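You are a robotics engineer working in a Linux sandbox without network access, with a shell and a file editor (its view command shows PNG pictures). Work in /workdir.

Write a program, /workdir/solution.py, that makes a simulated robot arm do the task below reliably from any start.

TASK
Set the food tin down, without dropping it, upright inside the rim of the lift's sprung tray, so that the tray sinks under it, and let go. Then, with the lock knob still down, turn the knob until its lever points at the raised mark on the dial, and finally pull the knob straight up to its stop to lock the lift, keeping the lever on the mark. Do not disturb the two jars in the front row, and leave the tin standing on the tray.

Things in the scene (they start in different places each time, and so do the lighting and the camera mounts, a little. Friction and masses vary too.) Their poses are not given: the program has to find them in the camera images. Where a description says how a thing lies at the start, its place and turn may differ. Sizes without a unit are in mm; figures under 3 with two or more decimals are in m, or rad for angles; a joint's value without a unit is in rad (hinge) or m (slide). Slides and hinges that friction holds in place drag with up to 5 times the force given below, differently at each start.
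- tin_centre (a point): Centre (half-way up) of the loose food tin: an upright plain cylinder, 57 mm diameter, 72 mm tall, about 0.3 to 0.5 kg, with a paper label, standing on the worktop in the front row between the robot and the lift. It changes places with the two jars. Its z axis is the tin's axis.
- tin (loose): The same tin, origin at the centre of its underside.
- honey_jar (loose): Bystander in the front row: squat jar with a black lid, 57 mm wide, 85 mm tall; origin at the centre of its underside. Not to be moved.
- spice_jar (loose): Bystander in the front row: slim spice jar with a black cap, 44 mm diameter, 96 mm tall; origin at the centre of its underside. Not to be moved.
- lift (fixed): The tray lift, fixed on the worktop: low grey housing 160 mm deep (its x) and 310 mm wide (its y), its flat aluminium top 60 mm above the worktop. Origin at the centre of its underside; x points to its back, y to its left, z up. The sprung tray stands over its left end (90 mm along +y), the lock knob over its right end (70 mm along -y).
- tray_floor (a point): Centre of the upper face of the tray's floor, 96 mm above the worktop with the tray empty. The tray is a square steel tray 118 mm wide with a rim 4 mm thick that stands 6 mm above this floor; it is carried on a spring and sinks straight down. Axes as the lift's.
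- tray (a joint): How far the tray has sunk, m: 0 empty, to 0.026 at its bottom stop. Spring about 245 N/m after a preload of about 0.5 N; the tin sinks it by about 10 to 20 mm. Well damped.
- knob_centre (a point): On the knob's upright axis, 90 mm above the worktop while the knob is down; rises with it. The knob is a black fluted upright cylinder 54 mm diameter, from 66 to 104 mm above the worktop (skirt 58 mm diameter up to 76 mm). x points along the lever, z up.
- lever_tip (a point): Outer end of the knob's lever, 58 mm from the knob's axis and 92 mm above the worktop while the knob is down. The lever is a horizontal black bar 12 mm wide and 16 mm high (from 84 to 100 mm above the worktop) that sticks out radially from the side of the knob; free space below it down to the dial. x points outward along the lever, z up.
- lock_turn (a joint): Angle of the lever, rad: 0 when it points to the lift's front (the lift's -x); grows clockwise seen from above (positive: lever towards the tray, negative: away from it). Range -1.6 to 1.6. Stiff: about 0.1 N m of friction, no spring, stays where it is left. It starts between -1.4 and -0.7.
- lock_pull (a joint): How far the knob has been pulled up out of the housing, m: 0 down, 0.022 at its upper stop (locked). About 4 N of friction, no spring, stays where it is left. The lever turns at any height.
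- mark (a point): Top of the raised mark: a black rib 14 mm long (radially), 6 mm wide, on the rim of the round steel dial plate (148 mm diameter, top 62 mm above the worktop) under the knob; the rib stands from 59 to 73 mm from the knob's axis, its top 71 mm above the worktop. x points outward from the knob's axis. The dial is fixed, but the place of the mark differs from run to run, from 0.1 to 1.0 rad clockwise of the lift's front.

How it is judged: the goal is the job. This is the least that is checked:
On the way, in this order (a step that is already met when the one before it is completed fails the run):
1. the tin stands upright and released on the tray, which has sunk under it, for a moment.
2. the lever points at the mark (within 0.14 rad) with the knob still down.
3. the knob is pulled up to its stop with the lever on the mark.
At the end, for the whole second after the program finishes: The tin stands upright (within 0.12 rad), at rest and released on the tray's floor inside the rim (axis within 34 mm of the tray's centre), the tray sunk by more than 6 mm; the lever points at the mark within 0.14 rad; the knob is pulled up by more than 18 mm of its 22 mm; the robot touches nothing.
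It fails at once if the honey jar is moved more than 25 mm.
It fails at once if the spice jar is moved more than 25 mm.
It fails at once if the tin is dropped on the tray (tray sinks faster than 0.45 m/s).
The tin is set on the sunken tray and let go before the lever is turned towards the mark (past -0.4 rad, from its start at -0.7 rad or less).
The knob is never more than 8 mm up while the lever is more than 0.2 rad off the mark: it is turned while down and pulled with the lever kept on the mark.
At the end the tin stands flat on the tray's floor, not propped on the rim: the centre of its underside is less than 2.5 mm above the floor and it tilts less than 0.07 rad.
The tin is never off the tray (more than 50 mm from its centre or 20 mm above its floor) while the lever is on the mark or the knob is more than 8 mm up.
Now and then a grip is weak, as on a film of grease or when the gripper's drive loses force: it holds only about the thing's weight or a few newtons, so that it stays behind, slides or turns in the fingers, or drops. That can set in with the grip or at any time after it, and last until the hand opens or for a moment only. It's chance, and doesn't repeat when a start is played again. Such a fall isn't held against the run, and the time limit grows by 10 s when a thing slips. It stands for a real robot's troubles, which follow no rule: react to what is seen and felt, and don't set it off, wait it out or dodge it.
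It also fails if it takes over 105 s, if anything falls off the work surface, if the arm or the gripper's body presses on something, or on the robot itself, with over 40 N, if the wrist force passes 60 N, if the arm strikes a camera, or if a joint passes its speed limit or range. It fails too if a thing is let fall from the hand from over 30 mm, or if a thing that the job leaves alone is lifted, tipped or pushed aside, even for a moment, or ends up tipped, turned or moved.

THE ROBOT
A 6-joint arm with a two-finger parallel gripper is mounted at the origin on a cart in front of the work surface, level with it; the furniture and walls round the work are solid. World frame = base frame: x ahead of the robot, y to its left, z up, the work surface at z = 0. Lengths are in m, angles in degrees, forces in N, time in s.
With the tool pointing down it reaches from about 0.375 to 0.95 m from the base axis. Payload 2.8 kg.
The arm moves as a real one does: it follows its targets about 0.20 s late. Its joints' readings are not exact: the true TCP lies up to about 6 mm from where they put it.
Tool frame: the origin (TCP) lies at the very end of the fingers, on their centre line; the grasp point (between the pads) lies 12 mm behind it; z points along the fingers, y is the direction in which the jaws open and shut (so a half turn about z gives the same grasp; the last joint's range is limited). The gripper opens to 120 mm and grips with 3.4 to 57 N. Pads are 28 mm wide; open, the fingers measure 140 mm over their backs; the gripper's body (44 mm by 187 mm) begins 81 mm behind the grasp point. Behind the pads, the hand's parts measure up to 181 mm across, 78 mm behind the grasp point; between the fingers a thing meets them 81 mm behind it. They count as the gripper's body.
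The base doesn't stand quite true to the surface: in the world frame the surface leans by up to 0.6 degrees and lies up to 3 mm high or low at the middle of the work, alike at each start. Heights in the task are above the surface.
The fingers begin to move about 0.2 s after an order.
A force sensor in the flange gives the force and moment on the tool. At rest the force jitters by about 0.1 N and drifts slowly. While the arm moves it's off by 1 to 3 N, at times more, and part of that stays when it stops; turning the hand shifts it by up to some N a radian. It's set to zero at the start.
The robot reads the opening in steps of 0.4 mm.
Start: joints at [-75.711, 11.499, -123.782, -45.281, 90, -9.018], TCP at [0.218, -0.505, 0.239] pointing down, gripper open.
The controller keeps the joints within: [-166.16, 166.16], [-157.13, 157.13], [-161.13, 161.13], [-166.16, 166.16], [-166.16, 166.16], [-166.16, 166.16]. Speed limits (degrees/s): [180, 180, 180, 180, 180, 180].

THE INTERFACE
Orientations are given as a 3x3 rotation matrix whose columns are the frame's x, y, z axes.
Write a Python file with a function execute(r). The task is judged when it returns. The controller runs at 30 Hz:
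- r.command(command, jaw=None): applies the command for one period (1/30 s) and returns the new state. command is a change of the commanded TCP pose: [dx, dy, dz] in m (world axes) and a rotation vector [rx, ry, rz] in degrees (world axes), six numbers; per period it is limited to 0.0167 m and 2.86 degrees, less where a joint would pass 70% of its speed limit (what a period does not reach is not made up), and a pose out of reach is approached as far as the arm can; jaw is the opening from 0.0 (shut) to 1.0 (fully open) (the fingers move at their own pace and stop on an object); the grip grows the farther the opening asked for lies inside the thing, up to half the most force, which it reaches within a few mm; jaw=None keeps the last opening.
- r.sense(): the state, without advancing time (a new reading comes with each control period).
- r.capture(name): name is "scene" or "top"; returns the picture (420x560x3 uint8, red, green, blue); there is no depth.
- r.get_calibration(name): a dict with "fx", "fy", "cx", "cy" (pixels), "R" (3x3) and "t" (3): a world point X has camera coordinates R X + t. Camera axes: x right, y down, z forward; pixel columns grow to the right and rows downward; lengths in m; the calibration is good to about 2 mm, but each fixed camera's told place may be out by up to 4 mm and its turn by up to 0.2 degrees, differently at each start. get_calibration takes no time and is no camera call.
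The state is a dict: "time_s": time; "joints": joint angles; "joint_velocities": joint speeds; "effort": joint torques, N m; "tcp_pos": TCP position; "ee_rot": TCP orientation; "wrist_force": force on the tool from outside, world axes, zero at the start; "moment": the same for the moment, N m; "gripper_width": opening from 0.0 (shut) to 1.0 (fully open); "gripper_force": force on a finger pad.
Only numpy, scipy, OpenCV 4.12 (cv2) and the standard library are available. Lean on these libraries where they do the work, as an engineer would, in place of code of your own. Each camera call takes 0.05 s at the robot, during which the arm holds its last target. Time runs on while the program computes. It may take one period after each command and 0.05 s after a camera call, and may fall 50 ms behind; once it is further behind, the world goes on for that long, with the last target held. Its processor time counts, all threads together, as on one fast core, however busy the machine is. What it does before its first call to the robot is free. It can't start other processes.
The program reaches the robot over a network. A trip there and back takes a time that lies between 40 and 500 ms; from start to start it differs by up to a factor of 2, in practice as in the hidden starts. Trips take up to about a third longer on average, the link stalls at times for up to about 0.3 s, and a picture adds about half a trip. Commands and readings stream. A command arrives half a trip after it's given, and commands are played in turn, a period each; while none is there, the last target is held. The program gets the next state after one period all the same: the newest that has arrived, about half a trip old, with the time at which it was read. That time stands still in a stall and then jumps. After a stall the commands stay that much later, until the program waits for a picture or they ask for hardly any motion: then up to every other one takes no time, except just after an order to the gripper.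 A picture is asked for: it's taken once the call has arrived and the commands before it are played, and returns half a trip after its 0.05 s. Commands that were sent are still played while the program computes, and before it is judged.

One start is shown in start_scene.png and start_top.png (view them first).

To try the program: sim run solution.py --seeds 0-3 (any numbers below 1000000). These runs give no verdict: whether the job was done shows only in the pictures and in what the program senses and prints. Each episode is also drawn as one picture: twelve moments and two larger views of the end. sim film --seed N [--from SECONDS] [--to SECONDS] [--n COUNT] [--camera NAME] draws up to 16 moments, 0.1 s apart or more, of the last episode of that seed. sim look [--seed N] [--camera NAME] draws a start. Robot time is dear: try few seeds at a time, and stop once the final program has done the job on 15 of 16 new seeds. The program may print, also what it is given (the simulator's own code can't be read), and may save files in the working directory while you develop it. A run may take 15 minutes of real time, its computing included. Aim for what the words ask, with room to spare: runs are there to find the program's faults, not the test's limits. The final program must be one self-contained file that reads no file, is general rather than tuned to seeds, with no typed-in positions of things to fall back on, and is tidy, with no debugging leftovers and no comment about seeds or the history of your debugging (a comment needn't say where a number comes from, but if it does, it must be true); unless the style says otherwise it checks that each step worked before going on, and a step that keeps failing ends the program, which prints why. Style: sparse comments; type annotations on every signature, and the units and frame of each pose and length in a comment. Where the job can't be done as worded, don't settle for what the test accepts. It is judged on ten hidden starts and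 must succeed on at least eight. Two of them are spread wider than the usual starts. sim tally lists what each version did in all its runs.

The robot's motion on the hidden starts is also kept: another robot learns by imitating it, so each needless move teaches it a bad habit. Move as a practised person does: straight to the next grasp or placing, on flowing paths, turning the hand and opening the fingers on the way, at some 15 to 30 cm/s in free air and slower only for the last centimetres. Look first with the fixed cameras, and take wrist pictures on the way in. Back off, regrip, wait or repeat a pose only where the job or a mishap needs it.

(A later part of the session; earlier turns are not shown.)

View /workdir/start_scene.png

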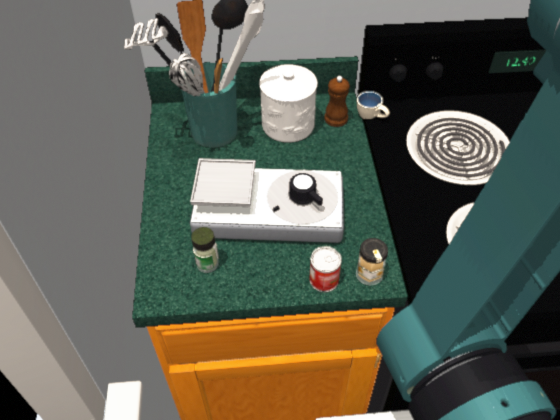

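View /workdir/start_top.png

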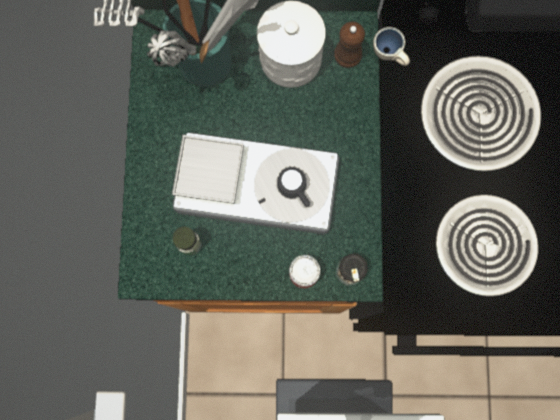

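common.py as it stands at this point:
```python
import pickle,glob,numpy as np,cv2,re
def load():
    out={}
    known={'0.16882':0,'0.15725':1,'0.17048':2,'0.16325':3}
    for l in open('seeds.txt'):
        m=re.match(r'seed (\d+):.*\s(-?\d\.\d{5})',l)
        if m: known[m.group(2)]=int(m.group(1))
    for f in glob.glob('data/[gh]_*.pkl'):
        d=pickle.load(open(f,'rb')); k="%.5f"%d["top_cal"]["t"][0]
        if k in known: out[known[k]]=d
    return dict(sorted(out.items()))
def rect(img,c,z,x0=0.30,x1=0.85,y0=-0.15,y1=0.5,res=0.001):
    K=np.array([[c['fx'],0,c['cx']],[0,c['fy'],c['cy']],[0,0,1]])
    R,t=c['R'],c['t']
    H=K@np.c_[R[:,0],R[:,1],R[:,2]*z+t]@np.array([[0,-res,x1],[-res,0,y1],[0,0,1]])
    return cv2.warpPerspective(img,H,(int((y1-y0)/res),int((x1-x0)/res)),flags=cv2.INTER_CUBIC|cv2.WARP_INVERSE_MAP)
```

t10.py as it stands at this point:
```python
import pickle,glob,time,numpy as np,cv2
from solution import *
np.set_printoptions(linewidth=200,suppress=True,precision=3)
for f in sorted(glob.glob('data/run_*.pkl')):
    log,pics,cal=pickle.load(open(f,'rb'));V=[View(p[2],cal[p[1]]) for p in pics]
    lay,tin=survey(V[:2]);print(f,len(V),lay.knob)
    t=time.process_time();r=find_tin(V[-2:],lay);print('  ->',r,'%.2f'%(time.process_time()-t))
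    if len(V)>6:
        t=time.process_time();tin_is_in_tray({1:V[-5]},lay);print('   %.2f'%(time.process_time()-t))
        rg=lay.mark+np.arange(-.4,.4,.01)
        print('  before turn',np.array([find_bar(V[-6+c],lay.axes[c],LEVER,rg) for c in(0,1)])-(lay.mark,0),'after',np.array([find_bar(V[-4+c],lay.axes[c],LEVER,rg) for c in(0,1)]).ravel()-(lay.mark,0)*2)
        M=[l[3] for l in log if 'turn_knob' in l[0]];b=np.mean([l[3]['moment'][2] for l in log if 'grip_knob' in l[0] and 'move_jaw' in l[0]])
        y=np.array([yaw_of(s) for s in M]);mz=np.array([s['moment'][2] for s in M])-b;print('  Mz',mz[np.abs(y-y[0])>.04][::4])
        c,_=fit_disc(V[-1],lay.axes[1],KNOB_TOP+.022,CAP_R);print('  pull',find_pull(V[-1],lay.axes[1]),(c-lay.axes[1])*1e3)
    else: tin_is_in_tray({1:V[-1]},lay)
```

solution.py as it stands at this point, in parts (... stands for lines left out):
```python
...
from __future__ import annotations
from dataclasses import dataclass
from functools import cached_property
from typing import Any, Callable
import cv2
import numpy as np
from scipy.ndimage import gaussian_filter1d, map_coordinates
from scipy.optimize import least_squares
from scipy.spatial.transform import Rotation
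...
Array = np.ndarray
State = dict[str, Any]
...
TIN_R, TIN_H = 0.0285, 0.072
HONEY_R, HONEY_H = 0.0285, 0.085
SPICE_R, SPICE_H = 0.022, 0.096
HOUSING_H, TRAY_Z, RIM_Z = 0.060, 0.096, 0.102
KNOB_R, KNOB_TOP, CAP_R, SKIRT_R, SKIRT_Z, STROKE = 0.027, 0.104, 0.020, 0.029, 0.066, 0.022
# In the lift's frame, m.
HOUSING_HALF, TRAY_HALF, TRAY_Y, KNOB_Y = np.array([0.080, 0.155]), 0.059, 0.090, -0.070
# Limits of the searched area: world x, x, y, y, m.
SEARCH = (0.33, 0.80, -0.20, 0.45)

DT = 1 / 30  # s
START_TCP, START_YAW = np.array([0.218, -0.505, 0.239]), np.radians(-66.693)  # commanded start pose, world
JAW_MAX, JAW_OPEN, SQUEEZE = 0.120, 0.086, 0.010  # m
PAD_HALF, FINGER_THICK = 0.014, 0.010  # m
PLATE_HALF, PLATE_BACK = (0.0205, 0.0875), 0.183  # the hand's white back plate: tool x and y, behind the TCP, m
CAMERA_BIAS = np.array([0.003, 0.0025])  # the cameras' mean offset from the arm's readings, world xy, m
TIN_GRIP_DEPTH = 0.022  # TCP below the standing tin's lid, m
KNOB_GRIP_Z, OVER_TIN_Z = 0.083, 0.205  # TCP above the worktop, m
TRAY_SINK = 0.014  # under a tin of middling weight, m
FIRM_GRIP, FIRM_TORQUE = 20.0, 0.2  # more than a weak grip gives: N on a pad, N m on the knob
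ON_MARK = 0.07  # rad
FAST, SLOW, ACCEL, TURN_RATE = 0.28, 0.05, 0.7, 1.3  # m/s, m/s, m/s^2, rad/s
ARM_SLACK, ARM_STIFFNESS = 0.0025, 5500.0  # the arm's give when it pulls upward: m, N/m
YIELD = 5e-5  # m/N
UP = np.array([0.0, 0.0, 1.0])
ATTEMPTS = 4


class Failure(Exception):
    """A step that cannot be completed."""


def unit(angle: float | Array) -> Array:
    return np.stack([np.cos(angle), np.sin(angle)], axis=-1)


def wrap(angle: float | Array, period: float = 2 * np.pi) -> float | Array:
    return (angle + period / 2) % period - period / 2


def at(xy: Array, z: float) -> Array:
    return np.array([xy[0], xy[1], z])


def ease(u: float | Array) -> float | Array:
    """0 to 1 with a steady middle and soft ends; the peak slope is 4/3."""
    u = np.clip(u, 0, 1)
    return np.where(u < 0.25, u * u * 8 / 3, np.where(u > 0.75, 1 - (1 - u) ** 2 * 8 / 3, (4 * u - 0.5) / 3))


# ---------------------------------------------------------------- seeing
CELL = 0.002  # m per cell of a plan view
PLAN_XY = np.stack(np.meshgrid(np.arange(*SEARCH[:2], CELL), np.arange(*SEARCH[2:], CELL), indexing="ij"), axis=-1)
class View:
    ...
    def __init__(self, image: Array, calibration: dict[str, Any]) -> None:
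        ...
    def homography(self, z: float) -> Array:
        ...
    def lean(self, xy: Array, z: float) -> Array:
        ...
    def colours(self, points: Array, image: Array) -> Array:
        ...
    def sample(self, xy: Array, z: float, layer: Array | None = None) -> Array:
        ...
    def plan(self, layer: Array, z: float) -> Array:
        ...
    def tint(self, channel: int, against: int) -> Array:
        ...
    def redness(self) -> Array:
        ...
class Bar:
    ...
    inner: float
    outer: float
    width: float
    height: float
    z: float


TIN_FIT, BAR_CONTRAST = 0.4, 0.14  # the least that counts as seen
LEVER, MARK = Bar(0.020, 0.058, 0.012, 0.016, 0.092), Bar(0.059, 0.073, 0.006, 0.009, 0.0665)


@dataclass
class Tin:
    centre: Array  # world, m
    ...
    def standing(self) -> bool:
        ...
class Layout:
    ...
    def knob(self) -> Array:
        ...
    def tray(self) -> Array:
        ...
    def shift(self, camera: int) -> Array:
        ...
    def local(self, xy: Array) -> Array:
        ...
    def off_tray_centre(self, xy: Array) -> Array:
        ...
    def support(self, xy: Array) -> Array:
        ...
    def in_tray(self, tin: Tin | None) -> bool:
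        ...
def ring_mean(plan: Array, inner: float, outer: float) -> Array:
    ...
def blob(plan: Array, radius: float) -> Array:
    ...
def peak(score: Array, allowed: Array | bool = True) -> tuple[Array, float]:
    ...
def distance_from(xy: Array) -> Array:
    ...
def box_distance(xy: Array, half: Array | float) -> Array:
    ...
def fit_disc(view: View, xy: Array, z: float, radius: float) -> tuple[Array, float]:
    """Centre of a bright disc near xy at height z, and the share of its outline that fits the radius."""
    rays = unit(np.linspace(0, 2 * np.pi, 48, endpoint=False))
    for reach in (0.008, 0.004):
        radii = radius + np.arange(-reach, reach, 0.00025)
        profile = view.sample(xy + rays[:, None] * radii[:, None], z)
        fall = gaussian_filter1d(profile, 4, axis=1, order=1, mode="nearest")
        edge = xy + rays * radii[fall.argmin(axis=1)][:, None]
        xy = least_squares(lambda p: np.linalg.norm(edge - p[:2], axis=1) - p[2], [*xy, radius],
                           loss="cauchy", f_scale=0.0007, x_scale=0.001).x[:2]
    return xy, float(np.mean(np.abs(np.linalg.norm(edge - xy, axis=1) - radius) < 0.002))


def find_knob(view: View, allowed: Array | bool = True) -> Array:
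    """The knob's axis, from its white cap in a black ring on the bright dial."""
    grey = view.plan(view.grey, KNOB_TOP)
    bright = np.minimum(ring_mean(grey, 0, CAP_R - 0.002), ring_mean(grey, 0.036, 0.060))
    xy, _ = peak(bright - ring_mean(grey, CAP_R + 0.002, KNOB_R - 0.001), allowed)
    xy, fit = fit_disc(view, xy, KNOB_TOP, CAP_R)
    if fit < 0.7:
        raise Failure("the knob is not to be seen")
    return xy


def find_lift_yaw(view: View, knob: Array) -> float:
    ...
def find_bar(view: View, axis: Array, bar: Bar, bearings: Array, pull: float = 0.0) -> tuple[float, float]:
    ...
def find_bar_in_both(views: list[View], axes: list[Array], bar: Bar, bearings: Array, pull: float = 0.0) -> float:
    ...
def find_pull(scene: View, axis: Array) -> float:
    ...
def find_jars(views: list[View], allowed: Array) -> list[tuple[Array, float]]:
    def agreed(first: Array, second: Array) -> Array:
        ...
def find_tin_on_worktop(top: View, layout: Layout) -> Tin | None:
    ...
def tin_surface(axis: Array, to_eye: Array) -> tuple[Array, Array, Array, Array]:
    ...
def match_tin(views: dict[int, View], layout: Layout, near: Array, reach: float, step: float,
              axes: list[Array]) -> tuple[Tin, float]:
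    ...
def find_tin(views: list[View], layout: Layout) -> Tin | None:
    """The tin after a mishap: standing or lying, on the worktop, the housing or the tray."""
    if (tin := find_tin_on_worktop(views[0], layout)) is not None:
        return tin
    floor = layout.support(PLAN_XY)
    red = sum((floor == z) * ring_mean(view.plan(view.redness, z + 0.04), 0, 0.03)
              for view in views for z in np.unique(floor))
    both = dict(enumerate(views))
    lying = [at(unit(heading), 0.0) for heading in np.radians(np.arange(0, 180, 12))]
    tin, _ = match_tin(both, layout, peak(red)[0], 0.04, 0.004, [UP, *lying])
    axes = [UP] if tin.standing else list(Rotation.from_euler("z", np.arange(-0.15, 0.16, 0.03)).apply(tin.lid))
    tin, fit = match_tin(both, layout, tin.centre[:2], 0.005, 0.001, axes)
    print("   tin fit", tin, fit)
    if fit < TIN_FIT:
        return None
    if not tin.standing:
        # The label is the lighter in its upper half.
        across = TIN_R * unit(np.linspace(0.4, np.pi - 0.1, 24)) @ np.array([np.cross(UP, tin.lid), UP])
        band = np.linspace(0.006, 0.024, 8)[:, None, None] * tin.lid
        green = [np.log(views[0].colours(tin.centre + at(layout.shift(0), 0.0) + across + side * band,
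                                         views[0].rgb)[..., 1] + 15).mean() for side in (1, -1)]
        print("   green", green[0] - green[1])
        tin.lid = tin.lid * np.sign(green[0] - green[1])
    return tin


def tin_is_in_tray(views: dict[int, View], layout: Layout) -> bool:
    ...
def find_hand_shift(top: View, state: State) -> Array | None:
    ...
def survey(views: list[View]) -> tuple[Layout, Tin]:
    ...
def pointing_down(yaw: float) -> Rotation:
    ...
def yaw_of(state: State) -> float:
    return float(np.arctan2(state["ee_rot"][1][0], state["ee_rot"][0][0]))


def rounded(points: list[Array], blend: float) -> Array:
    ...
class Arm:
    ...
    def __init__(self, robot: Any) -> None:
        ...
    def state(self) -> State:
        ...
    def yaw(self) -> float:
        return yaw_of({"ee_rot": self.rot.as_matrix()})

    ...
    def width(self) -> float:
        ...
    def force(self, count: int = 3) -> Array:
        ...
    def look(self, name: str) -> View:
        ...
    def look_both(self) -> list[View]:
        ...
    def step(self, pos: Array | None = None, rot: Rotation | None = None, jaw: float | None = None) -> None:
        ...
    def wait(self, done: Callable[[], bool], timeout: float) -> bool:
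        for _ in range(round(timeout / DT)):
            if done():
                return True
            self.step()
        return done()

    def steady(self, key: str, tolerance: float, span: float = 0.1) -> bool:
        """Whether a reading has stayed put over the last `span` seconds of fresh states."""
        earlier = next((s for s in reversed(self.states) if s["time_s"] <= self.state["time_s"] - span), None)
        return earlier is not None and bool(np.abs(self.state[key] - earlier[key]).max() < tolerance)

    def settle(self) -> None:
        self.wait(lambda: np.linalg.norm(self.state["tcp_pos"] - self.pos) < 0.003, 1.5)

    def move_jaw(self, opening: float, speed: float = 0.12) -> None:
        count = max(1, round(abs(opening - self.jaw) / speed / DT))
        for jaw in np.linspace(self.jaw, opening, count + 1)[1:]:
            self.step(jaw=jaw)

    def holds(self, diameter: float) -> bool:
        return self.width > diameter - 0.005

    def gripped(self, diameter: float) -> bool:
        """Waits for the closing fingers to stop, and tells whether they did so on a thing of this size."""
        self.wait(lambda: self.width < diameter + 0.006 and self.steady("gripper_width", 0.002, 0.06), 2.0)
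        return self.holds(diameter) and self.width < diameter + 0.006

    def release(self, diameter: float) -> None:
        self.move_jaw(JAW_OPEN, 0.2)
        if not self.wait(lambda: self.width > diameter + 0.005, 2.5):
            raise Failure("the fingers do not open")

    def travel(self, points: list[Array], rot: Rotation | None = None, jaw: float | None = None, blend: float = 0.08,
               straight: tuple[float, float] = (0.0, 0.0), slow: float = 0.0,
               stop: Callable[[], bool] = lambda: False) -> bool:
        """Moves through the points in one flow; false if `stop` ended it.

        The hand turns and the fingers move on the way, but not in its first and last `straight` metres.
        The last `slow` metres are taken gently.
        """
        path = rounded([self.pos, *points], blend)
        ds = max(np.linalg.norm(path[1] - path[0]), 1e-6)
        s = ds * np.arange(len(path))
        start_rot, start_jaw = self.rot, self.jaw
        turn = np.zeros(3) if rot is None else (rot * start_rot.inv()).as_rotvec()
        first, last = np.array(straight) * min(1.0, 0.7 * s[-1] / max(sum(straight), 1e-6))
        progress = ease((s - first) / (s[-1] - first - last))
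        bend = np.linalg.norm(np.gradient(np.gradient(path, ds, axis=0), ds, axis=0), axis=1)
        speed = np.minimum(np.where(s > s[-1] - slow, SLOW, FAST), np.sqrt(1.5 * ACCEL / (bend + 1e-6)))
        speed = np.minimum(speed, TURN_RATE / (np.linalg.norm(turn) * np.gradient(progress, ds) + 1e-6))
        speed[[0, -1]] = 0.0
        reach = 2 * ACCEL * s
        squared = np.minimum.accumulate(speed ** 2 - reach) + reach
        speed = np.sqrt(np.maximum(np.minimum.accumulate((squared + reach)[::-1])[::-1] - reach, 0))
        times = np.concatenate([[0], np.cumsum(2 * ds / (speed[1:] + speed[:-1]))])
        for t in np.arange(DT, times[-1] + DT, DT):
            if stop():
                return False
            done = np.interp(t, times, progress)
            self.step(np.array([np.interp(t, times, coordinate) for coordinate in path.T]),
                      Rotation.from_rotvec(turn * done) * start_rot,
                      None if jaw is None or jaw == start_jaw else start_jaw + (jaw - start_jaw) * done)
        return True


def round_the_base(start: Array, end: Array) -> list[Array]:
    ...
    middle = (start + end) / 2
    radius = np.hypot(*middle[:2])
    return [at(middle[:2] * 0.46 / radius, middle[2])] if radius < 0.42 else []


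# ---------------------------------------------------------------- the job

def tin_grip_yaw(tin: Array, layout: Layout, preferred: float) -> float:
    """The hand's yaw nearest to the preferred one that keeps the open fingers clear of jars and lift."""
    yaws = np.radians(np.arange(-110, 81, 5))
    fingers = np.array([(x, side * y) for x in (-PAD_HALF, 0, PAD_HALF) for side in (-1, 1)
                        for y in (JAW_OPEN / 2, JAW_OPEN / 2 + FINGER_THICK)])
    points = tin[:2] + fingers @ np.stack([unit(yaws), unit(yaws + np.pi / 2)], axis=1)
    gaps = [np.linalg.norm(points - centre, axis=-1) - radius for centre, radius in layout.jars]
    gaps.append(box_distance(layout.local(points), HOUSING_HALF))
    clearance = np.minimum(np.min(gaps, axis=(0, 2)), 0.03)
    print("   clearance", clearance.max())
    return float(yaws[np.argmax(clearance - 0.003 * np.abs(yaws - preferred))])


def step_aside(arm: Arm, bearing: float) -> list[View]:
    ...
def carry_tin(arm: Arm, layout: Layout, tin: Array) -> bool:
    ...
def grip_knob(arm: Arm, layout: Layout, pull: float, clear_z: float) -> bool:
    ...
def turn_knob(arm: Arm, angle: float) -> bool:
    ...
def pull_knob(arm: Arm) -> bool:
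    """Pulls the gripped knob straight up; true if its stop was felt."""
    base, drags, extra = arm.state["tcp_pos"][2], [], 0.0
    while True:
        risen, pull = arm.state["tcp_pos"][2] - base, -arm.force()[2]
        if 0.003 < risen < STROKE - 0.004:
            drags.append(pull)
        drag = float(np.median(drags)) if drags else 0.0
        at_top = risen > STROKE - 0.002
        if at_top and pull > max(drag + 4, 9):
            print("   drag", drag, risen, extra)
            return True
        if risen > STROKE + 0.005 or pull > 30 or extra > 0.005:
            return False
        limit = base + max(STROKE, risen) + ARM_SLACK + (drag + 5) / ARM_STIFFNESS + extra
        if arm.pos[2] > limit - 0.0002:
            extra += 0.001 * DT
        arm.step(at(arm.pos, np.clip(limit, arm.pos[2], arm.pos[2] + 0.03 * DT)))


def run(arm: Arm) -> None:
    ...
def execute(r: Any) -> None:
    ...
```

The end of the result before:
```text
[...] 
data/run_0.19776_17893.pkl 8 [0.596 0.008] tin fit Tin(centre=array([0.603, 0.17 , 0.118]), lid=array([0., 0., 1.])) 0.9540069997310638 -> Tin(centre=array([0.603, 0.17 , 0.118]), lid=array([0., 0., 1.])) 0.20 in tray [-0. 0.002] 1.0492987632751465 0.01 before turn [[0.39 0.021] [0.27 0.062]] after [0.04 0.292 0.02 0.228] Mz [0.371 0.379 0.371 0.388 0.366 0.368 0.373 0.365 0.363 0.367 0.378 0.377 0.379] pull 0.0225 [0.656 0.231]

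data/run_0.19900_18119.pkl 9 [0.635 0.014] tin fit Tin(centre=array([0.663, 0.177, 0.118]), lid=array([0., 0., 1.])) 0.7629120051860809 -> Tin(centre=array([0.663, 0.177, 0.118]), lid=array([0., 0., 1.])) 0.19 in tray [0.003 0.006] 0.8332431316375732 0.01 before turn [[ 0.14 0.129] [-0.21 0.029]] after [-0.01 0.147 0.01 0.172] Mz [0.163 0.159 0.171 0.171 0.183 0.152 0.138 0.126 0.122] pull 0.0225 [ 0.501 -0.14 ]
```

```bash
cd /workdir; cat > t11.py <<'E'
import pickle,glob,time,numpy as np,cv2
from solution import *
rows=[]
for f in ('data/run_0.17142_18121.pkl','data/run_0.17259_18100.pkl','data/run_0.18452_17887.pkl'):
    log,pics,cal=pickle.load(open(f,'rb'));V=[View(p[2],cal[p[1]]) for p in pics]
    lay,tin=survey(V[:2]);row=[]
    print(max(l[3]['tcp_pos'][2] for l in log if l[3]['gripper_force']>5 and l[3]['gripper_width']<.46)-min(l[3]['tcp_pos'][2] for l in log if 'pull_knob' in l[0]))
    for v,k,z in((V[0],0,0),(V[-2],0,.022),(V[1],1,0),(V[-1],1,.022)):
        r=.0002;G=np.stack(np.meshgrid(np.arange(.04,-.04,-r),np.arange(.04,-.04,-r),indexing='ij'),-1)
        im=cv2.cvtColor(v.sample(lay.axes[k]+G,KNOB_TOP+z).astype(np.uint8),8);cv2.circle(im,(200,200),100,(0,0,255));cv2.circle(im,(200,200),135,(0,0,255));row.append(im)
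    rows.append(np.hstack(row))
    # static background shift
    for c in (0,1):
        a,b=V[c].grey[20:140,130:300].copy(),V[-2+c].grey[20:140,130:300].copy();print(c,cv2.phaseCorrelate(a,b))
cv2.imwrite('pics/r.png',np.vstack(rows))
E
python3 t11.py
```

View /workdir/pics/r.png

```text
0.022308787218470627
0 ((0.11035602966116187, -0.025570817840183224), 0.9425857649909125)
1 ((-0.051255302261139946, -0.16522125632622675), 0.8630456062599464)
0.02227893752568831
0 ((-0.006763804857342848, 0.00644350598999921), 0.9327663307278244)
1 ((-0.034326852148140574, -0.03451928766448731), 0.9071559517471879)
0.022953720797935215
0 ((0.02802106730872822, -0.008297432213780098), 0.9748386255017033)
1 ((0.019124393869617506, -0.013089727931820505), 0.9965568721735919)
```

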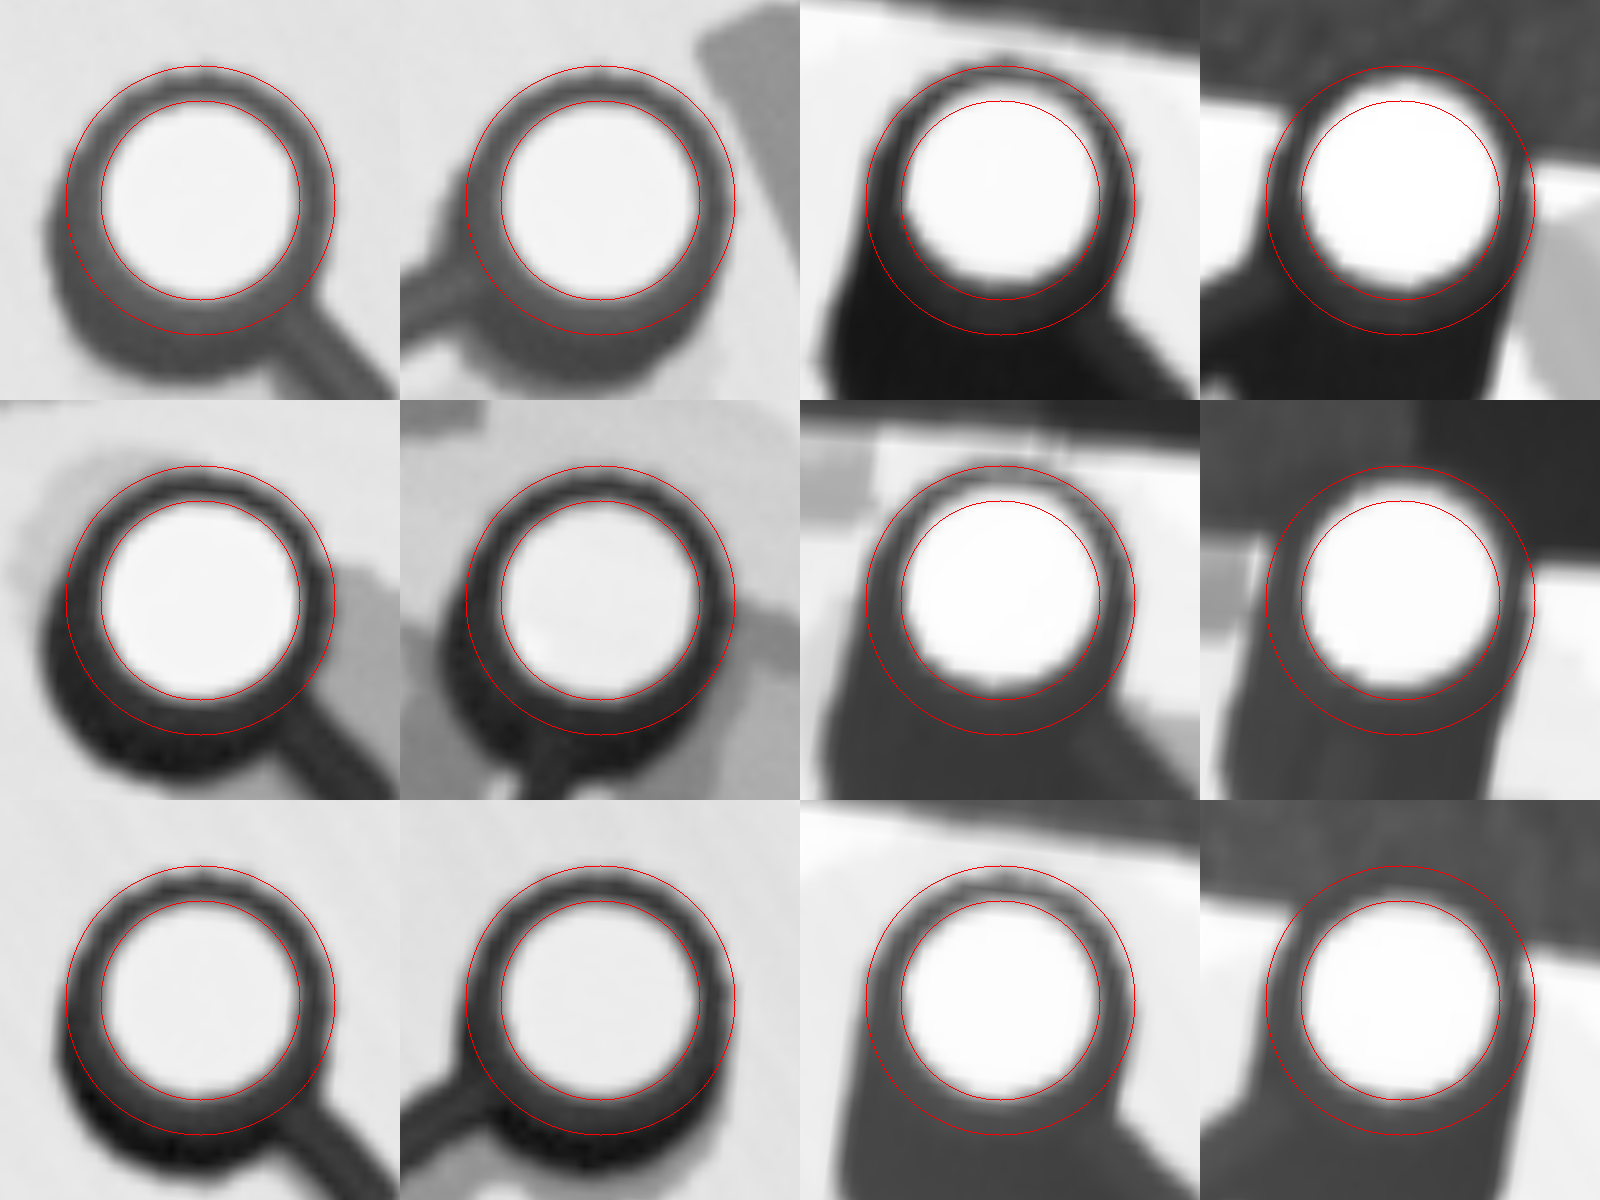

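```bash
cd /workdir; python3 - <<'E'
s=open('solution.py').read()
def rep(a,b):
    global s
    assert s.count(a)==1,a
    s=s.replace(a,b)
def between(a,b,new):
    global s
    i=s.index(a); j=s.index(b) if b else len(s)
    s=s[:i]+new+s[j:]
between("        edge = xy + rays * radii[fall","def find_knob",'''        edge = xy + rays * radii[fall.argmin(axis=1)][:, None]
        edge_mm = (edge - xy) * 1000
        xy = xy + least_squares(lambda p: np.linalg.norm(edge_mm - p[:2], axis=1) - p[2], [0, 0, radius * 1000],
                                loss="soft_l1", f_scale=0.5).x[:2] / 1000
    return xy, float(np.mean(np.abs(np.linalg.norm(edge - xy, axis=1) - radius) < 0.002))


''')
between("    floor = layout.support(PLAN_XY)","    axes = [UP] if tin.standing",'''    floor = layout.support(PLAN_XY)
    reds = [peak(sum(ring_mean(view.plan(view.redness, z + 0.04), 0, 0.03) for view in views), floor == z)
            for z in np.unique(floor)]
    both = dict(enumerate(views))
    lying = [at(unit(heading), 0.0) for heading in np.radians(np.arange(0, 180, 12))]
    tin, _ = max((match_tin(both, layout, xy, 0.04, 0.004, [UP, *lying]) for xy, red in reds
                  if red >= 0.6 * max(other for _, other in reds)), key=lambda found: found[1])
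''')
rep("TIN_FIT, BAR_CONTRAST = 0.4, 0.14","TIN_FIT, BAR_CONTRAST = 0.5, 0.13")
between("    def settle(self)","    def move_jaw",'''    def catch_up(self) -> None:
        """Lets the arm's lag run out."""
        for _ in range(round(LAG / DT)):
            self.step()

''')
between("    def holds(self","    def travel(",'''    def holds(self, size: float) -> bool:
        return abs(self.width - size) < 0.006

    def firm(self) -> bool:
        return self.state["gripper_force"] > FIRM_GRIP

    def gripped(self, size: float) -> bool:
        """Waits for the closing fingers, and tells whether they stopped firmly on a thing of this size."""
        self.wait(lambda: self.firm() or self.width < size - 0.006, 1.5)
        return self.firm() and self.holds(size)

    def release(self, size: float) -> None:
        if self.jaw < size + JAW_ROOM:
            self.move_jaw(size + JAW_ROOM, 0.2)
        if not self.wait(lambda: self.width > size + 0.005, 2.5):
            raise Failure("the fingers do not open")

''')
rep("JAW_MAX, JAW_OPEN, SQUEEZE = 0.120, 0.086, 0.010  # m","JAW_MAX, JAW_ROOM, SQUEEZE = 0.120, 0.030, 0.010  # widest; wider than a thing when open; narrower when shut, m")
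rep("DT = 1 / 30  # s","DT, LAG = 1 / 30, 0.3  # s")
between("    def steady(","    def catch_up","")
between("def tin_grip_yaw",None,'''def finger_room(centre: Array, yaws: Array, opening: float, layout: Layout) -> Array:
    """For each yaw, the least gap (m, up to 0.03) from the open fingers round the tin to the jars and the lift."""
    fingers = np.array([(x, side * y) for x in (-PAD_HALF, 0, PAD_HALF) for side in (-1, 1)
                        for y in (opening / 2, opening / 2 + FINGER_THICK)])
    points = centre[:2] + fingers @ np.stack([unit(yaws), unit(yaws + np.pi / 2)], axis=1)
    gaps = [np.linalg.norm(points - jar, axis=-1) - radius for jar, radius in layout.jars]
    if centre[2] < HOUSING_H:
        gaps.append(box_distance(layout.local(points), HOUSING_HALF))
    elif centre[2] < TRAY_Z + 0.005:
        gaps += [layout.off_tray_centre(points) - TRAY_HALF, np.linalg.norm(points - layout.knob, axis=-1) - LEVER.outer]
    return np.minimum(np.min(gaps, axis=(0, 2)), 0.03)


@dataclass
class Carry:
    """One pick and place of the tin: TCP positions (world, m), orientations (world) and the width gripped (m)."""

    pick: Array
    pick_rot: Rotation
    place: Array
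    place_rot: Rotation
    size: float = 2 * TIN_R


def plan_carry(tin: Tin, layout: Layout, hand_yaw: float) -> Carry:
    """A standing tin goes straight to the tray. A fallen one is laid there, lid to the right, then stood up."""
    floor = at(layout.tray, TRAY_Z - TRAY_SINK)
    if tin.standing:
        yaws = np.radians(np.arange(-110, 81, 5))
        room = finger_room(tin.centre, yaws, 2 * TIN_R + JAW_ROOM, layout)
        yaw = yaws[np.argmax(room - 0.003 * np.abs(yaws - hand_yaw))]
        height = TIN_H - TIN_GRIP_DEPTH
        return Carry(tin.centre + (height - TIN_H / 2) * UP, pointing_down(yaw),
                     floor + height * UP, pointing_down(layout.yaw))
    heading, outward = bearing(tin.lid), bearing(layout.tray)
    turn = wrap(outward - np.pi / 2 - heading)
    if layout.off_tray_centre(tin.centre[:2]) < 0.03 and abs(turn) < 0.4:
        pick_rot = Rotation.from_rotvec(np.pi / 4 * np.cross(UP, tin.lid)) * pointing_down(heading)
        place_rot = Rotation.from_rotvec(-np.pi / 4 * at(unit(outward + np.pi / 2), 0.0)) * pointing_down(outward)
        return Carry(tin.centre + pick_rot.apply([0, 0, 0.012]), pick_rot,
                     floor + TIN_H / 2 * UP + place_rot.apply([0, 0, 0.012]), place_rot)
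    yaws, sizes = wrap(heading + np.pi / 2 * np.arange(4)), [2 * TIN_R, TIN_H] * 2
    room = np.array([finger_room(tin.centre, yaws, size + JAW_ROOM, layout)[i] for i, size in enumerate(sizes)])
    room[np.maximum(np.abs(yaws - outward), np.abs(yaws + turn - outward)) > 2.2] = 0.0
    best = int(np.argmax(room - 0.001 * np.abs(yaws - hand_yaw)))
    if room[best] < 0.004:
        raise Failure("there is no room for the fingers round the fallen tin")
    return Carry(tin.centre - 0.008 * UP, pointing_down(yaws[best]),
                 floor + (TIN_R - 0.008) * UP, pointing_down(yaws[best] + turn), sizes[best])


def step_aside(arm: Arm, towards: float) -> list[View]:
    """Rises, swings to this bearing from the base and takes both pictures."""
    above = at(arm.pos, max(arm.pos[2] + 0.02, 0.19))
    aside = at(np.clip(np.hypot(*arm.pos[:2]), 0.5, 0.6) * unit(towards), 0.21)
    arm.travel([above, *round_the_base(above, aside), aside], pointing_down(arm.yaw), straight=(0.04, 0.0))
    arm.catch_up()
    return arm.look_both()


def look_for_tin(arm: Arm, layout: Layout) -> Tin:
    tin = find_tin(step_aside(arm, -0.55), layout)
    for _ in range(6):
        if tin is not None and tin.standing:
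            return tin
        before, tin = tin, find_tin(arm.look_both(), layout)
        if tin is not None and before is not None and np.linalg.norm(tin.centre - before.centre) < 0.003:
            return tin
    raise Failure("the tin is not to be seen at rest on the worktop")


def carry_tin(arm: Arm, layout: Layout, carry: Carry) -> str:
    """Returns "placed", "left" if the tin stayed where it was, or "lost"."""
    approach = [carry.pick]
    if np.linalg.norm(arm.pos[:2] - carry.pick[:2]) > 0.02:
        above = at(carry.pick, max(0.19, carry.pick[2] + 0.09))
        approach = [*round_the_base(arm.pos, above), above, carry.pick]
    arm.travel(approach, carry.pick_rot, carry.size + JAW_ROOM, blend=0.075, straight=(0.0, 0.085), slow=0.008)
    arm.move_jaw(carry.size - SQUEEZE)
    if not arm.gripped(carry.size):
        outcome = "left" if arm.holds(carry.size) else "lost"
        arm.release(carry.size)
        return outcome

    def slipping() -> bool:
        return not arm.holds(carry.size) or (not arm.firm() and np.linalg.norm(arm.pos - carry.pick) < 0.012)

    height = carry.place[2] + 0.07
    if not arm.travel([at(carry.pick, height), at(carry.place, height), carry.place], carry.place_rot,
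                      straight=(0.08, 0.05), slow=TRAY_SINK + 0.008, stop=slipping):
        moved = np.linalg.norm(arm.state["tcp_pos"] - carry.pick)
        arm.release(carry.size)
        return "left" if moved < TIN_GRIP_DEPTH + 0.012 else "lost"
    arm.move_jaw(carry.size + JAW_ROOM, 0.15)
    if (carry.place_rot * pointing_down(layout.yaw).inv()).magnitude() < 0.01:
        layout.hand_shift = find_hand_shift(arm.look("top"), arm.state)
    arm.release(carry.size)
    return "placed"


def set_tin(arm: Arm, layout: Layout, tin: Tin) -> None:
    for _ in range(ATTEMPTS + 2):
        if layout.in_tray(tin):
            return
        carry = plan_carry(tin, layout, arm.yaw)
        outcome = carry_tin(arm, layout, carry)
        if outcome == "placed" and tin.standing:
            return
        if outcome != "placed":
            print("The tin slipped from the fingers")
        if outcome != "left" or not tin.standing:
            tin = look_for_tin(arm, layout)
    raise Failure("the tin could not be set on the tray")


def reach_knob(arm: Arm, layout: Layout) -> None:
    """Brings the open fingers round the knob, square to the lever."""
    def grip() -> Array:
        axis = layout.knob if layout.hand_shift is None else layout.axes[0] - layout.hand_shift
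        return at(axis, KNOB_GRIP_Z + layout.pull)

    approach = [grip()]
    if np.linalg.norm(arm.pos - grip()) > 0.02:
        approach = [at(arm.pos, OVER_TIN_Z), at(grip(), OVER_TIN_Z), grip()]
    arm.travel(approach, pointing_down(layout.lever - np.pi), 2 * KNOB_R + JAW_ROOM,
               blend=0.05, straight=(0.06, 0.07), slow=0.008)
    if layout.hand_shift is None:
        arm.catch_up()
        layout.hand_shift = find_hand_shift(arm.look("top"), arm.state)
        arm.travel([grip()])


def turn_knob(arm: Arm, angle: float, idle_torque: float) -> bool:
    """Turns the gripped knob, following its axis as it is felt; true if the torque ruled out a slip."""
    first = len(arm.states)
    origin, origin_yaw = arm.state["tcp_pos"][:2], yaw_of(arm.state)
    height, start_yaw = arm.pos[2], arm.yaw
    count = round(max(abs(angle) * 4 / 3 / TURN_RATE, 0.4) / DT)
    drift, swept = 0.0, 0.01
    for i in range(1, count + 1):
        # An off-centre grip takes the TCP round a small circle, whose radius is drift / swept.
        chord = unit(yaw_of(arm.state)) - unit(origin_yaw)
        drift += chord @ (arm.state["tcp_pos"][:2] - origin)
        swept += chord @ chord
        yaw = start_yaw + angle * ease(i / count)
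        target = at(origin + drift / swept * (unit(yaw) - unit(start_yaw)), height) + arm.force() * YIELD
        arm.step(arm.pos + 0.3 * (target - arm.pos), pointing_down(yaw))
    arm.catch_up()
    torques = [-np.sign(angle) * (s["moment"][2] - idle_torque) for s in arm.states[first:]
               if abs(yaw_of(s) - origin_yaw) > 0.04]
    print("   ecc", drift / swept, "torque", min(torques, default=0), max(torques, default=0))
    return bool(torques) and min(torques) > max(FIRM_TORQUE, 0.6 * max(torques))


def aim_lever(arm: Arm, layout: Layout, idle_torque: float) -> bool:
    """Turns the lever to the mark; true if it is seen there or, where the arm hides it, was felt to go there."""
    for _ in range(3):
        if abs(layout.lever - layout.mark) < ON_MARK:
            return True
        felt = turn_knob(arm, layout.mark - layout.lever, idle_torque)
        seen, contrast = find_bar(arm.look("scene"), layout.axes[1], LEVER,
                                  layout.mark + np.arange(-0.4, 0.5, 0.01), layout.pull)
        print("   held", seen - layout.mark, contrast, felt, arm.yaw - yaw_of(arm.state))
        if contrast < BAR_CONTRAST:
            return felt and arm.state["moment"][2] - idle_torque > FIRM_TORQUE
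        if abs(seen - layout.mark) > 0.3:
            return False
        layout.lever = seen + arm.yaw - yaw_of(arm.state)
    return abs(layout.lever - layout.mark) < ON_MARK


def pull_knob(arm: Arm, stroke: float) -> None:
    """Pulls the gripped knob straight up until its stop, `stroke` m higher, is felt or the grip gives."""
    base, drags, extra = arm.state["tcp_pos"][2], [], 0.0
    while arm.holds(2 * KNOB_R) and extra < 0.005:
        risen, pull = arm.state["tcp_pos"][2] - base, -arm.force()[2]
        if 0.003 < risen < stroke - 0.004:
            drags.append(pull)
        drag = float(np.median(drags)) if drags else pull if risen > 0 and stroke < 0.007 else 0.0
        if (risen > stroke - 0.002 and pull > max(drag + 4, 9)) or risen > stroke + 0.005 or pull > 26:
            print("   pull", drag, pull, risen, extra)
            return
        # The target leads the hand by little more than the drag needs, so the stop is met softly despite the delay.
        limit = base + max(stroke, risen) + ARM_SLACK + (drag + 5) / ARM_STIFFNESS + extra
        if arm.pos[2] > limit - 0.0002:
            extra += 0.001 * DT
        arm.step(at(arm.pos, np.clip(limit, arm.pos[2], arm.pos[2] + 0.03 * DT)))


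def lock_lift(arm: Arm, layout: Layout) -> None:
    for _ in range(ATTEMPTS + 1):
        reach_knob(arm, layout)
        arm.move_jaw(2 * KNOB_R - SQUEEZE)
        idle_torque = float(np.mean([s["moment"][2] for s in arm.states[-8:]]))
        if not tin_is_in_tray({1: arm.look("scene")}, layout):
            arm.release(2 * KNOB_R)
            tin = look_for_tin(arm, layout)
            if not layout.in_tray(tin):
                set_tin(arm, layout, tin)
                continue
            reach_knob(arm, layout)
            arm.move_jaw(2 * KNOB_R - SQUEEZE)
        if not arm.gripped(2 * KNOB_R):
            arm.release(2 * KNOB_R)
            continue
        if aim_lever(arm, layout, idle_torque):
            pull_knob(arm, STROKE - layout.pull)
        arm.release(2 * KNOB_R)
        views = step_aside(arm, bearing(layout.knob) - 0.2)
        layout.pull = float(np.clip(find_pull(views[1], layout.axes[1]), 0, STROKE))
        layout.lever = find_bar_in_both(views, layout.axes, LEVER,
                                        layout.yaw + np.pi + np.arange(-1.6, 1.6, 0.005), layout.pull)
        print(f"Lever {layout.lever - layout.mark:+.2f} rad off the mark, knob {layout.pull * 1000:.0f} mm up")
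        if layout.pull > STROKE - 0.002 and abs(layout.lever - layout.mark) < ON_MARK + 0.02:
            if not tin_is_in_tray(dict(enumerate(views)), layout):
                raise Failure("the lift is locked, but the tin is not seen standing in the tray")
            return
    raise Failure("the knob could not be turned to the mark and pulled up")


def execute(r: Any) -> None:
    try:
        arm = Arm(r)
        layout, tin = survey(arm.look_both())
        set_tin(arm, layout, tin)
        lock_lift(arm, layout)
        print("Done: the tin stands in the tray and the lift is locked")
    except Failure as failure:
        print(f"Stopped: {failure}")
''')
rep("def wrap(",'''def bearing(vector: Array) -> float:
    return float(np.arctan2(vector[1], vector[0]))


def wrap(''')
rep('''    return float(np.arctan2(state["ee_rot"][1][0], state["ee_rot"][0][0]))''','''    return bearing(np.asarray(state["ee_rot"])[:, 0])''')
rep('''return yaw_of({"ee_rot": self.rot.as_matrix()})''','''return bearing(self.rot.apply([1, 0, 0]))''')
rep("float(np.median(drags)) if drags else pull if risen > 0 and stroke < 0.007 else 0.0","float(np.median(drags)) if drags else 0.0")
rep("period: float = 2 * np.pi) -> float | Array:\n    return (angle + period / 2) % period - period / 2",") -> float | Array:\n    return (angle + np.pi) % (2 * np.pi) - np.pi")
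rep("angle: float | Array, )","angle: float | Array)")
rep('''        path = rounded([self.pos, *points], blend)
''','''        if len(points) == 1 and np.linalg.norm(points[0] - self.pos) < 0.0005:
            return True
        path = rounded([self.pos, *points], blend)
''')
open('solution.py','w').write(s)
E
cat > t12.py <<'E'
from common import *
from solution import *
np.set_printoptions(linewidth=200,suppress=True,precision=3)
E=[]
for s,d in load().items():
    V=[View(d[n][0],d[n+'_cal']) for n in ('top','scene')];lay,tin=survey(V)
    f=lambda bar,c:np.array([find_bar(v,a,bar,c+np.arange(-.3,.3,.005)) for v,a in zip(V,lay.axes)])
    L,M=f(LEVER,lay.lever),f(MARK,lay.mark);c=plan_carry(tin,lay,START_YAW);y=bearing(c.pick_rot.apply([1,0,0]))
    t0,ft=fit_disc(V[0],tin.centre[:2],TIN_H,TIN_R);t1,_=fit_disc(V[1],tin.centre[:2]+lay.shift(1),TIN_H,TIN_R)
    print(s,(lay.axes[1]-lay.axes[0])*1e3,(t1-t0)*1e3,'dL %.3f dM %.3f'%(L[1,0]-L[0,0],M[1,0]-M[0,0]),'lev %.2f mk %.2f'%(lay.yaw+np.pi-lay.lever,lay.yaw+np.pi-lay.mark),'fit %.2f %.2f %.2f'%(ft,*[fit_disc(v,a,KNOB_TOP,CAP_R)[1] for v,a in zip(V,lay.axes)]),'yaw',round(np.degrees(y)),finger_room(tin.centre,np.array([y]),.087,lay))
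E
python3 t12.py;python3 t10.py | tr -d '\n' | sed 's/data\/run/\n/g; s/   */ /g; s/Mz \[[^]]*\]//g; s/tin fit Tin([^)]*)[^)]*))//g'
```

```text
0 [-8.05  -0.869] [-9.033 -0.96 ] dL 0.000 dM 0.000 lev -0.77 mk 0.65 fit 1.00 1.00 1.00 yaw -65 [0.03]
1 [ 2.092 -3.08 ] [ 2.142 -2.925] dL 0.000 dM 0.010 lev -1.06 mk 0.63 fit 1.00 1.00 1.00 yaw -65 [0.03]
2 [-8.28   4.939] [-7.479  5.566] dL 0.000 dM -0.005 lev -1.05 mk 0.94 fit 0.98 1.00 1.00 yaw -50 [0.03]
3 [1.749 3.324] [0.275 3.629] dL 0.020 dM 0.010 lev -0.70 mk 0.85 fit 1.00 1.00 1.00 yaw -15 [0.03]
4 [2.838 0.885] [ 1.631 -0.162] dL 0.010 dM 0.015 lev -0.93 mk 0.83 fit 1.00 1.00 1.00 yaw -50 [0.02]
5 [2.366 1.625] [2.371 1.084] dL 0.020 dM 0.000 lev -1.21 mk 0.95 fit 1.00 1.00 1.00 yaw -60 [0.03]
6 [2.926 2.249] [1.806 2.835] dL 0.005 dM 0.000 lev -1.31 mk 0.70 fit 0.96 1.00 1.00 yaw -85 [0.03]
7 [-9.303  0.34 ] [-7.369  0.005] dL 0.055 dM -0.010 lev -1.26 mk 0.87 fit 1.00 1.00 1.00 yaw -15 [0.03]
8 [6.053 0.897] [5.633 0.819] dL 0.040 dM 0.000 lev -1.05 mk 0.80 fit 1.00 1.00 1.00 yaw -50 [0.03]
9 [-7.432  1.807] [-8.876  2.273] dL 0.010 dM -0.005 lev -0.86 mk 0.17 fit 1.00 1.00 1.00 yaw -65 [0.03]
10 [ 1.952 -0.085] [-0.592  0.877] dL 0.000 dM 0.000 lev -0.80 mk 0.24 fit 0.98 1.00 1.00 yaw -35 [0.03]
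11 [-0.735  1.309] [-2.126  1.072] dL 0.035 dM 0.000 lev -1.18 mk 0.92 fit 1.00 1.00 1.00 yaw -65 [0.03]
12 [-0.665 -3.364] [-4.444 -2.653] dL 0.020 dM 0.000 lev -0.98 mk 0.41 fit 0.98 1.00 1.00 yaw 0 [0.026]
13 [-3.614 -0.083] [-3.461  0.357] dL 0.010 dM 0.000 lev -0.92 mk 0.92 fit 1.00 1.00 1.00 yaw -65 [0.03]
14 [ 2.206 -1.223] [ 0.095 -0.717] dL 0.000 dM 0.000 lev -0.77 mk 0.37 fit 0.92 1.00 1.00 yaw -30 [0.03]
15 [-2.552 -4.393] [-2.71  -3.858] dL -0.010 dM 0.000 lev -0.75 mk 0.68 fit 0.98 1.00 1.00 yaw -40 [0.03]
16 [0.324 5.821] [0.826 6.002] dL 0.005 dM 0.000 lev -1.20 mk 0.23 fit 0.98 1.00 1.00 yaw -60 [0.03]
17 [4.219 2.119] [2.448 1.695] dL 0.020 dM 0.000 lev -1.01 mk 0.44 fit 1.00 1.00 1.00 yaw -65 [0.03]
18 [-2.488 -5.4  ] [-2.961 -5.01 ] dL -0.010 dM 0.000 lev -0.95 mk 0.47 fit 1.00 1.00 1.00 yaw -65 [0.03]
19 [-7.582 -3.773] [-8.279 -3.411] dL 0.030 dM 0.005 lev -1.34 mk 0.51 fit 1.00 1.00 1.00 yaw -35 [0.03]
20 [-1.288  0.857] [0.305 1.24 ] dL 0.060 dM -0.020 lev -1.20 mk 0.68 fit 1.00 1.00 1.00 yaw -65 [0.03]
21 [ 0.203 -2.581] [ 0.646 -2.79 ] dL 0.000 dM -0.010 lev -0.75 mk 0.88 fit 1.00 1.00 1.00 yaw -65 [0.03]
22 [-9.151  3.453] [-7.471  3.108] dL 0.040 dM 0.000 lev -1.24 mk 0.87 fit 1.00 1.00 1.00 yaw -65 [0.03]
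23 [-5.9    3.452] [-4.838  2.449] dL 0.060 dM 0.000 lev -0.88 mk 0.16 fit 1.00 1.00 1.00 yaw -65 [0.03]

_0.12705_17895.pkl 8 [0.651 0.023]  0.9041812121868134 -> Tin(centre=array([0.639, 0.187, 0.118]), lid=array([0., 0., 1.])) 0.22 in tray [0.007 0.005] 0.9976303577423096 0.02 before turn [[-0.4 0.033] [-0.4 0.018]] after [-0.26 0.069 -0.01 0.224]  pull 0.0225 [0.866 0.057]
_0.13128_18122.pkl 4 [0.586 0.121] -> Tin(centre=array([0.442, 0.146, 0.036]), lid=array([0., 0., 1.])) 0.02 in tray [0.02 0.034] 0.01776718907058239
_0.13379_18099.pkl 9 [0.623 0.026]  0.8587257862091064 -> Tin(centre=array([0.638, 0.19 , 0.118]), lid=array([0., 0., 1.])) 0.36 in tray [0.01 0.004] 0.9609796404838562 0.02 before turn [[0.31 0.063] [0.31 0.04 ]] after [0.02 0.157 0.03 0.189]  pull 0.022000000000000002 [0.213 0.177]
_0.13928_17883.pkl 4 [0.676 0.072] -> Tin(centre=array([0.53 , 0.212, 0.036]), lid=array([0., 0., 1.])) 0.03 in tray [-0.017 -0.027] 0.022096814587712288
_0.13973_18112.pkl 4 [0.688 0.089]  0.9824911952018738 green 0.40241098 -> Tin(centre=array([0.531, 0.323, 0.029]), lid=array([-0.365, 0.931, 0. ])) 0.24 in tray [-0.024 -0.023] 0.04764936864376068
_0.14811_18112.pkl 4 [0.63 0.015]  0.24405118450522423 -> None 0.38 in tray [-0.014 0.03 ] 0.11843450367450714
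_0.15725_17808.pkl 8 [0.662 0.164]  0.838918000459671 -> Tin(centre=array([0.635, 0.326, 0.118]), lid=array([0., 0., 1.])) 0.22 in tray [0.001 0.006] 1.0228937864303589 0.01 before turn [[-0.28 0.047] [ 0.22 0.042]] after [0.02 0.151 0.03 0.23 ]  pull 0.022000000000000002 [-0.109 0.184]
_0.15792_18119.pkl 4 [0.648 0.033]  0.8329286575317383 -> Tin(centre=array([0.619, 0.2 , 0.118]), lid=array([0., 0., 1.])) 0.21 in tray [-0.003 0.009] 0.8903512358665466
_0.17122_17888.pkl 8 [0.588 0.152]  0.95403653383255 -> Tin(centre=array([0.603, 0.314, 0.118]), lid=array([0., 0., 1.])) 0.21 in tray [-0. 0.004] 1.1202398538589478 0.01 before turn [[-0.12 0.003] [ 0.25 0.015]] after [0.03 0.242 0.03 0.296]  pull 0.0225 [0.502 0.219]
_0.17142_18121.pkl 9 [0.606 0.04 ]  0.874409556388855 -> Tin(centre=array([0.64 , 0.202, 0.118]), lid=array([0., 0., 1.])) 0.35 in tray [0.003 0.005] 0.9936280846595764 0.01 before turn [[ 0.39 0.054] [-0.1 0.03 ]] after [ 0. 0.154 -0.01 0.267]  pull 0.023 [1.146 0.056]
_0.17259_18100.pkl 9 [ 0.636 -0.011]  0.7336365282535553 -> Tin(centre=array([0.657, 0.15 , 0.118]), lid=array([0., 0., 1.])) 0.21 in tray [0.006 0.003] 0.7706326842308044 0.01 before turn [[-0.4 0.169] [ 0.12 0.061]] after [-0.03 0.103 -0.01 0.046]  pull 0.025 [ 3.23 -0.642]
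_0.18452_17887.pkl 8 [0.576 0.098]  0.9349776208400726 -> Tin(centre=array([0.604, 0.259, 0.118]), lid=array([0., 0., 1.])) 0.20 in tray [0.001 0.004] 1.0587780475616455 0.01 before turn [[0.24 0.222] [0.34 0.04 ]] after [0.02 0.287 0.03 0.26 ]  pull 0.022000000000000002 [ 0.116 -0.019]
_0.19776_17893.pkl 8 [0.596 0.008]  0.9543942213058472 -> Tin(centre=array([0.603, 0.17 , 0.118]), lid=array([0., 0., 1.])) 0.21 in tray [-0. 0.002] 1.049834966659546 0.01 before turn [[0.39 0.021] [0.27 0.062]] after [0.04 0.292 0.02 0.222]  pull 0.023 [0.909 0.151]
_0.19900_18119.pkl 9 [0.635 0.014]  0.7622376382350922 -> Tin(centre=array([0.663, 0.177, 0.118]), lid=array([0., 0., 1.])) 0.20 in tray [0.003 0.006] 0.8326541781425476 0.01 before turn [[ 0.14 0.129] [-0.21 0.029]] after [-0.01 0.147 0.01 0.172]  pull 0.0225 [ 0.533 -0.154]
```

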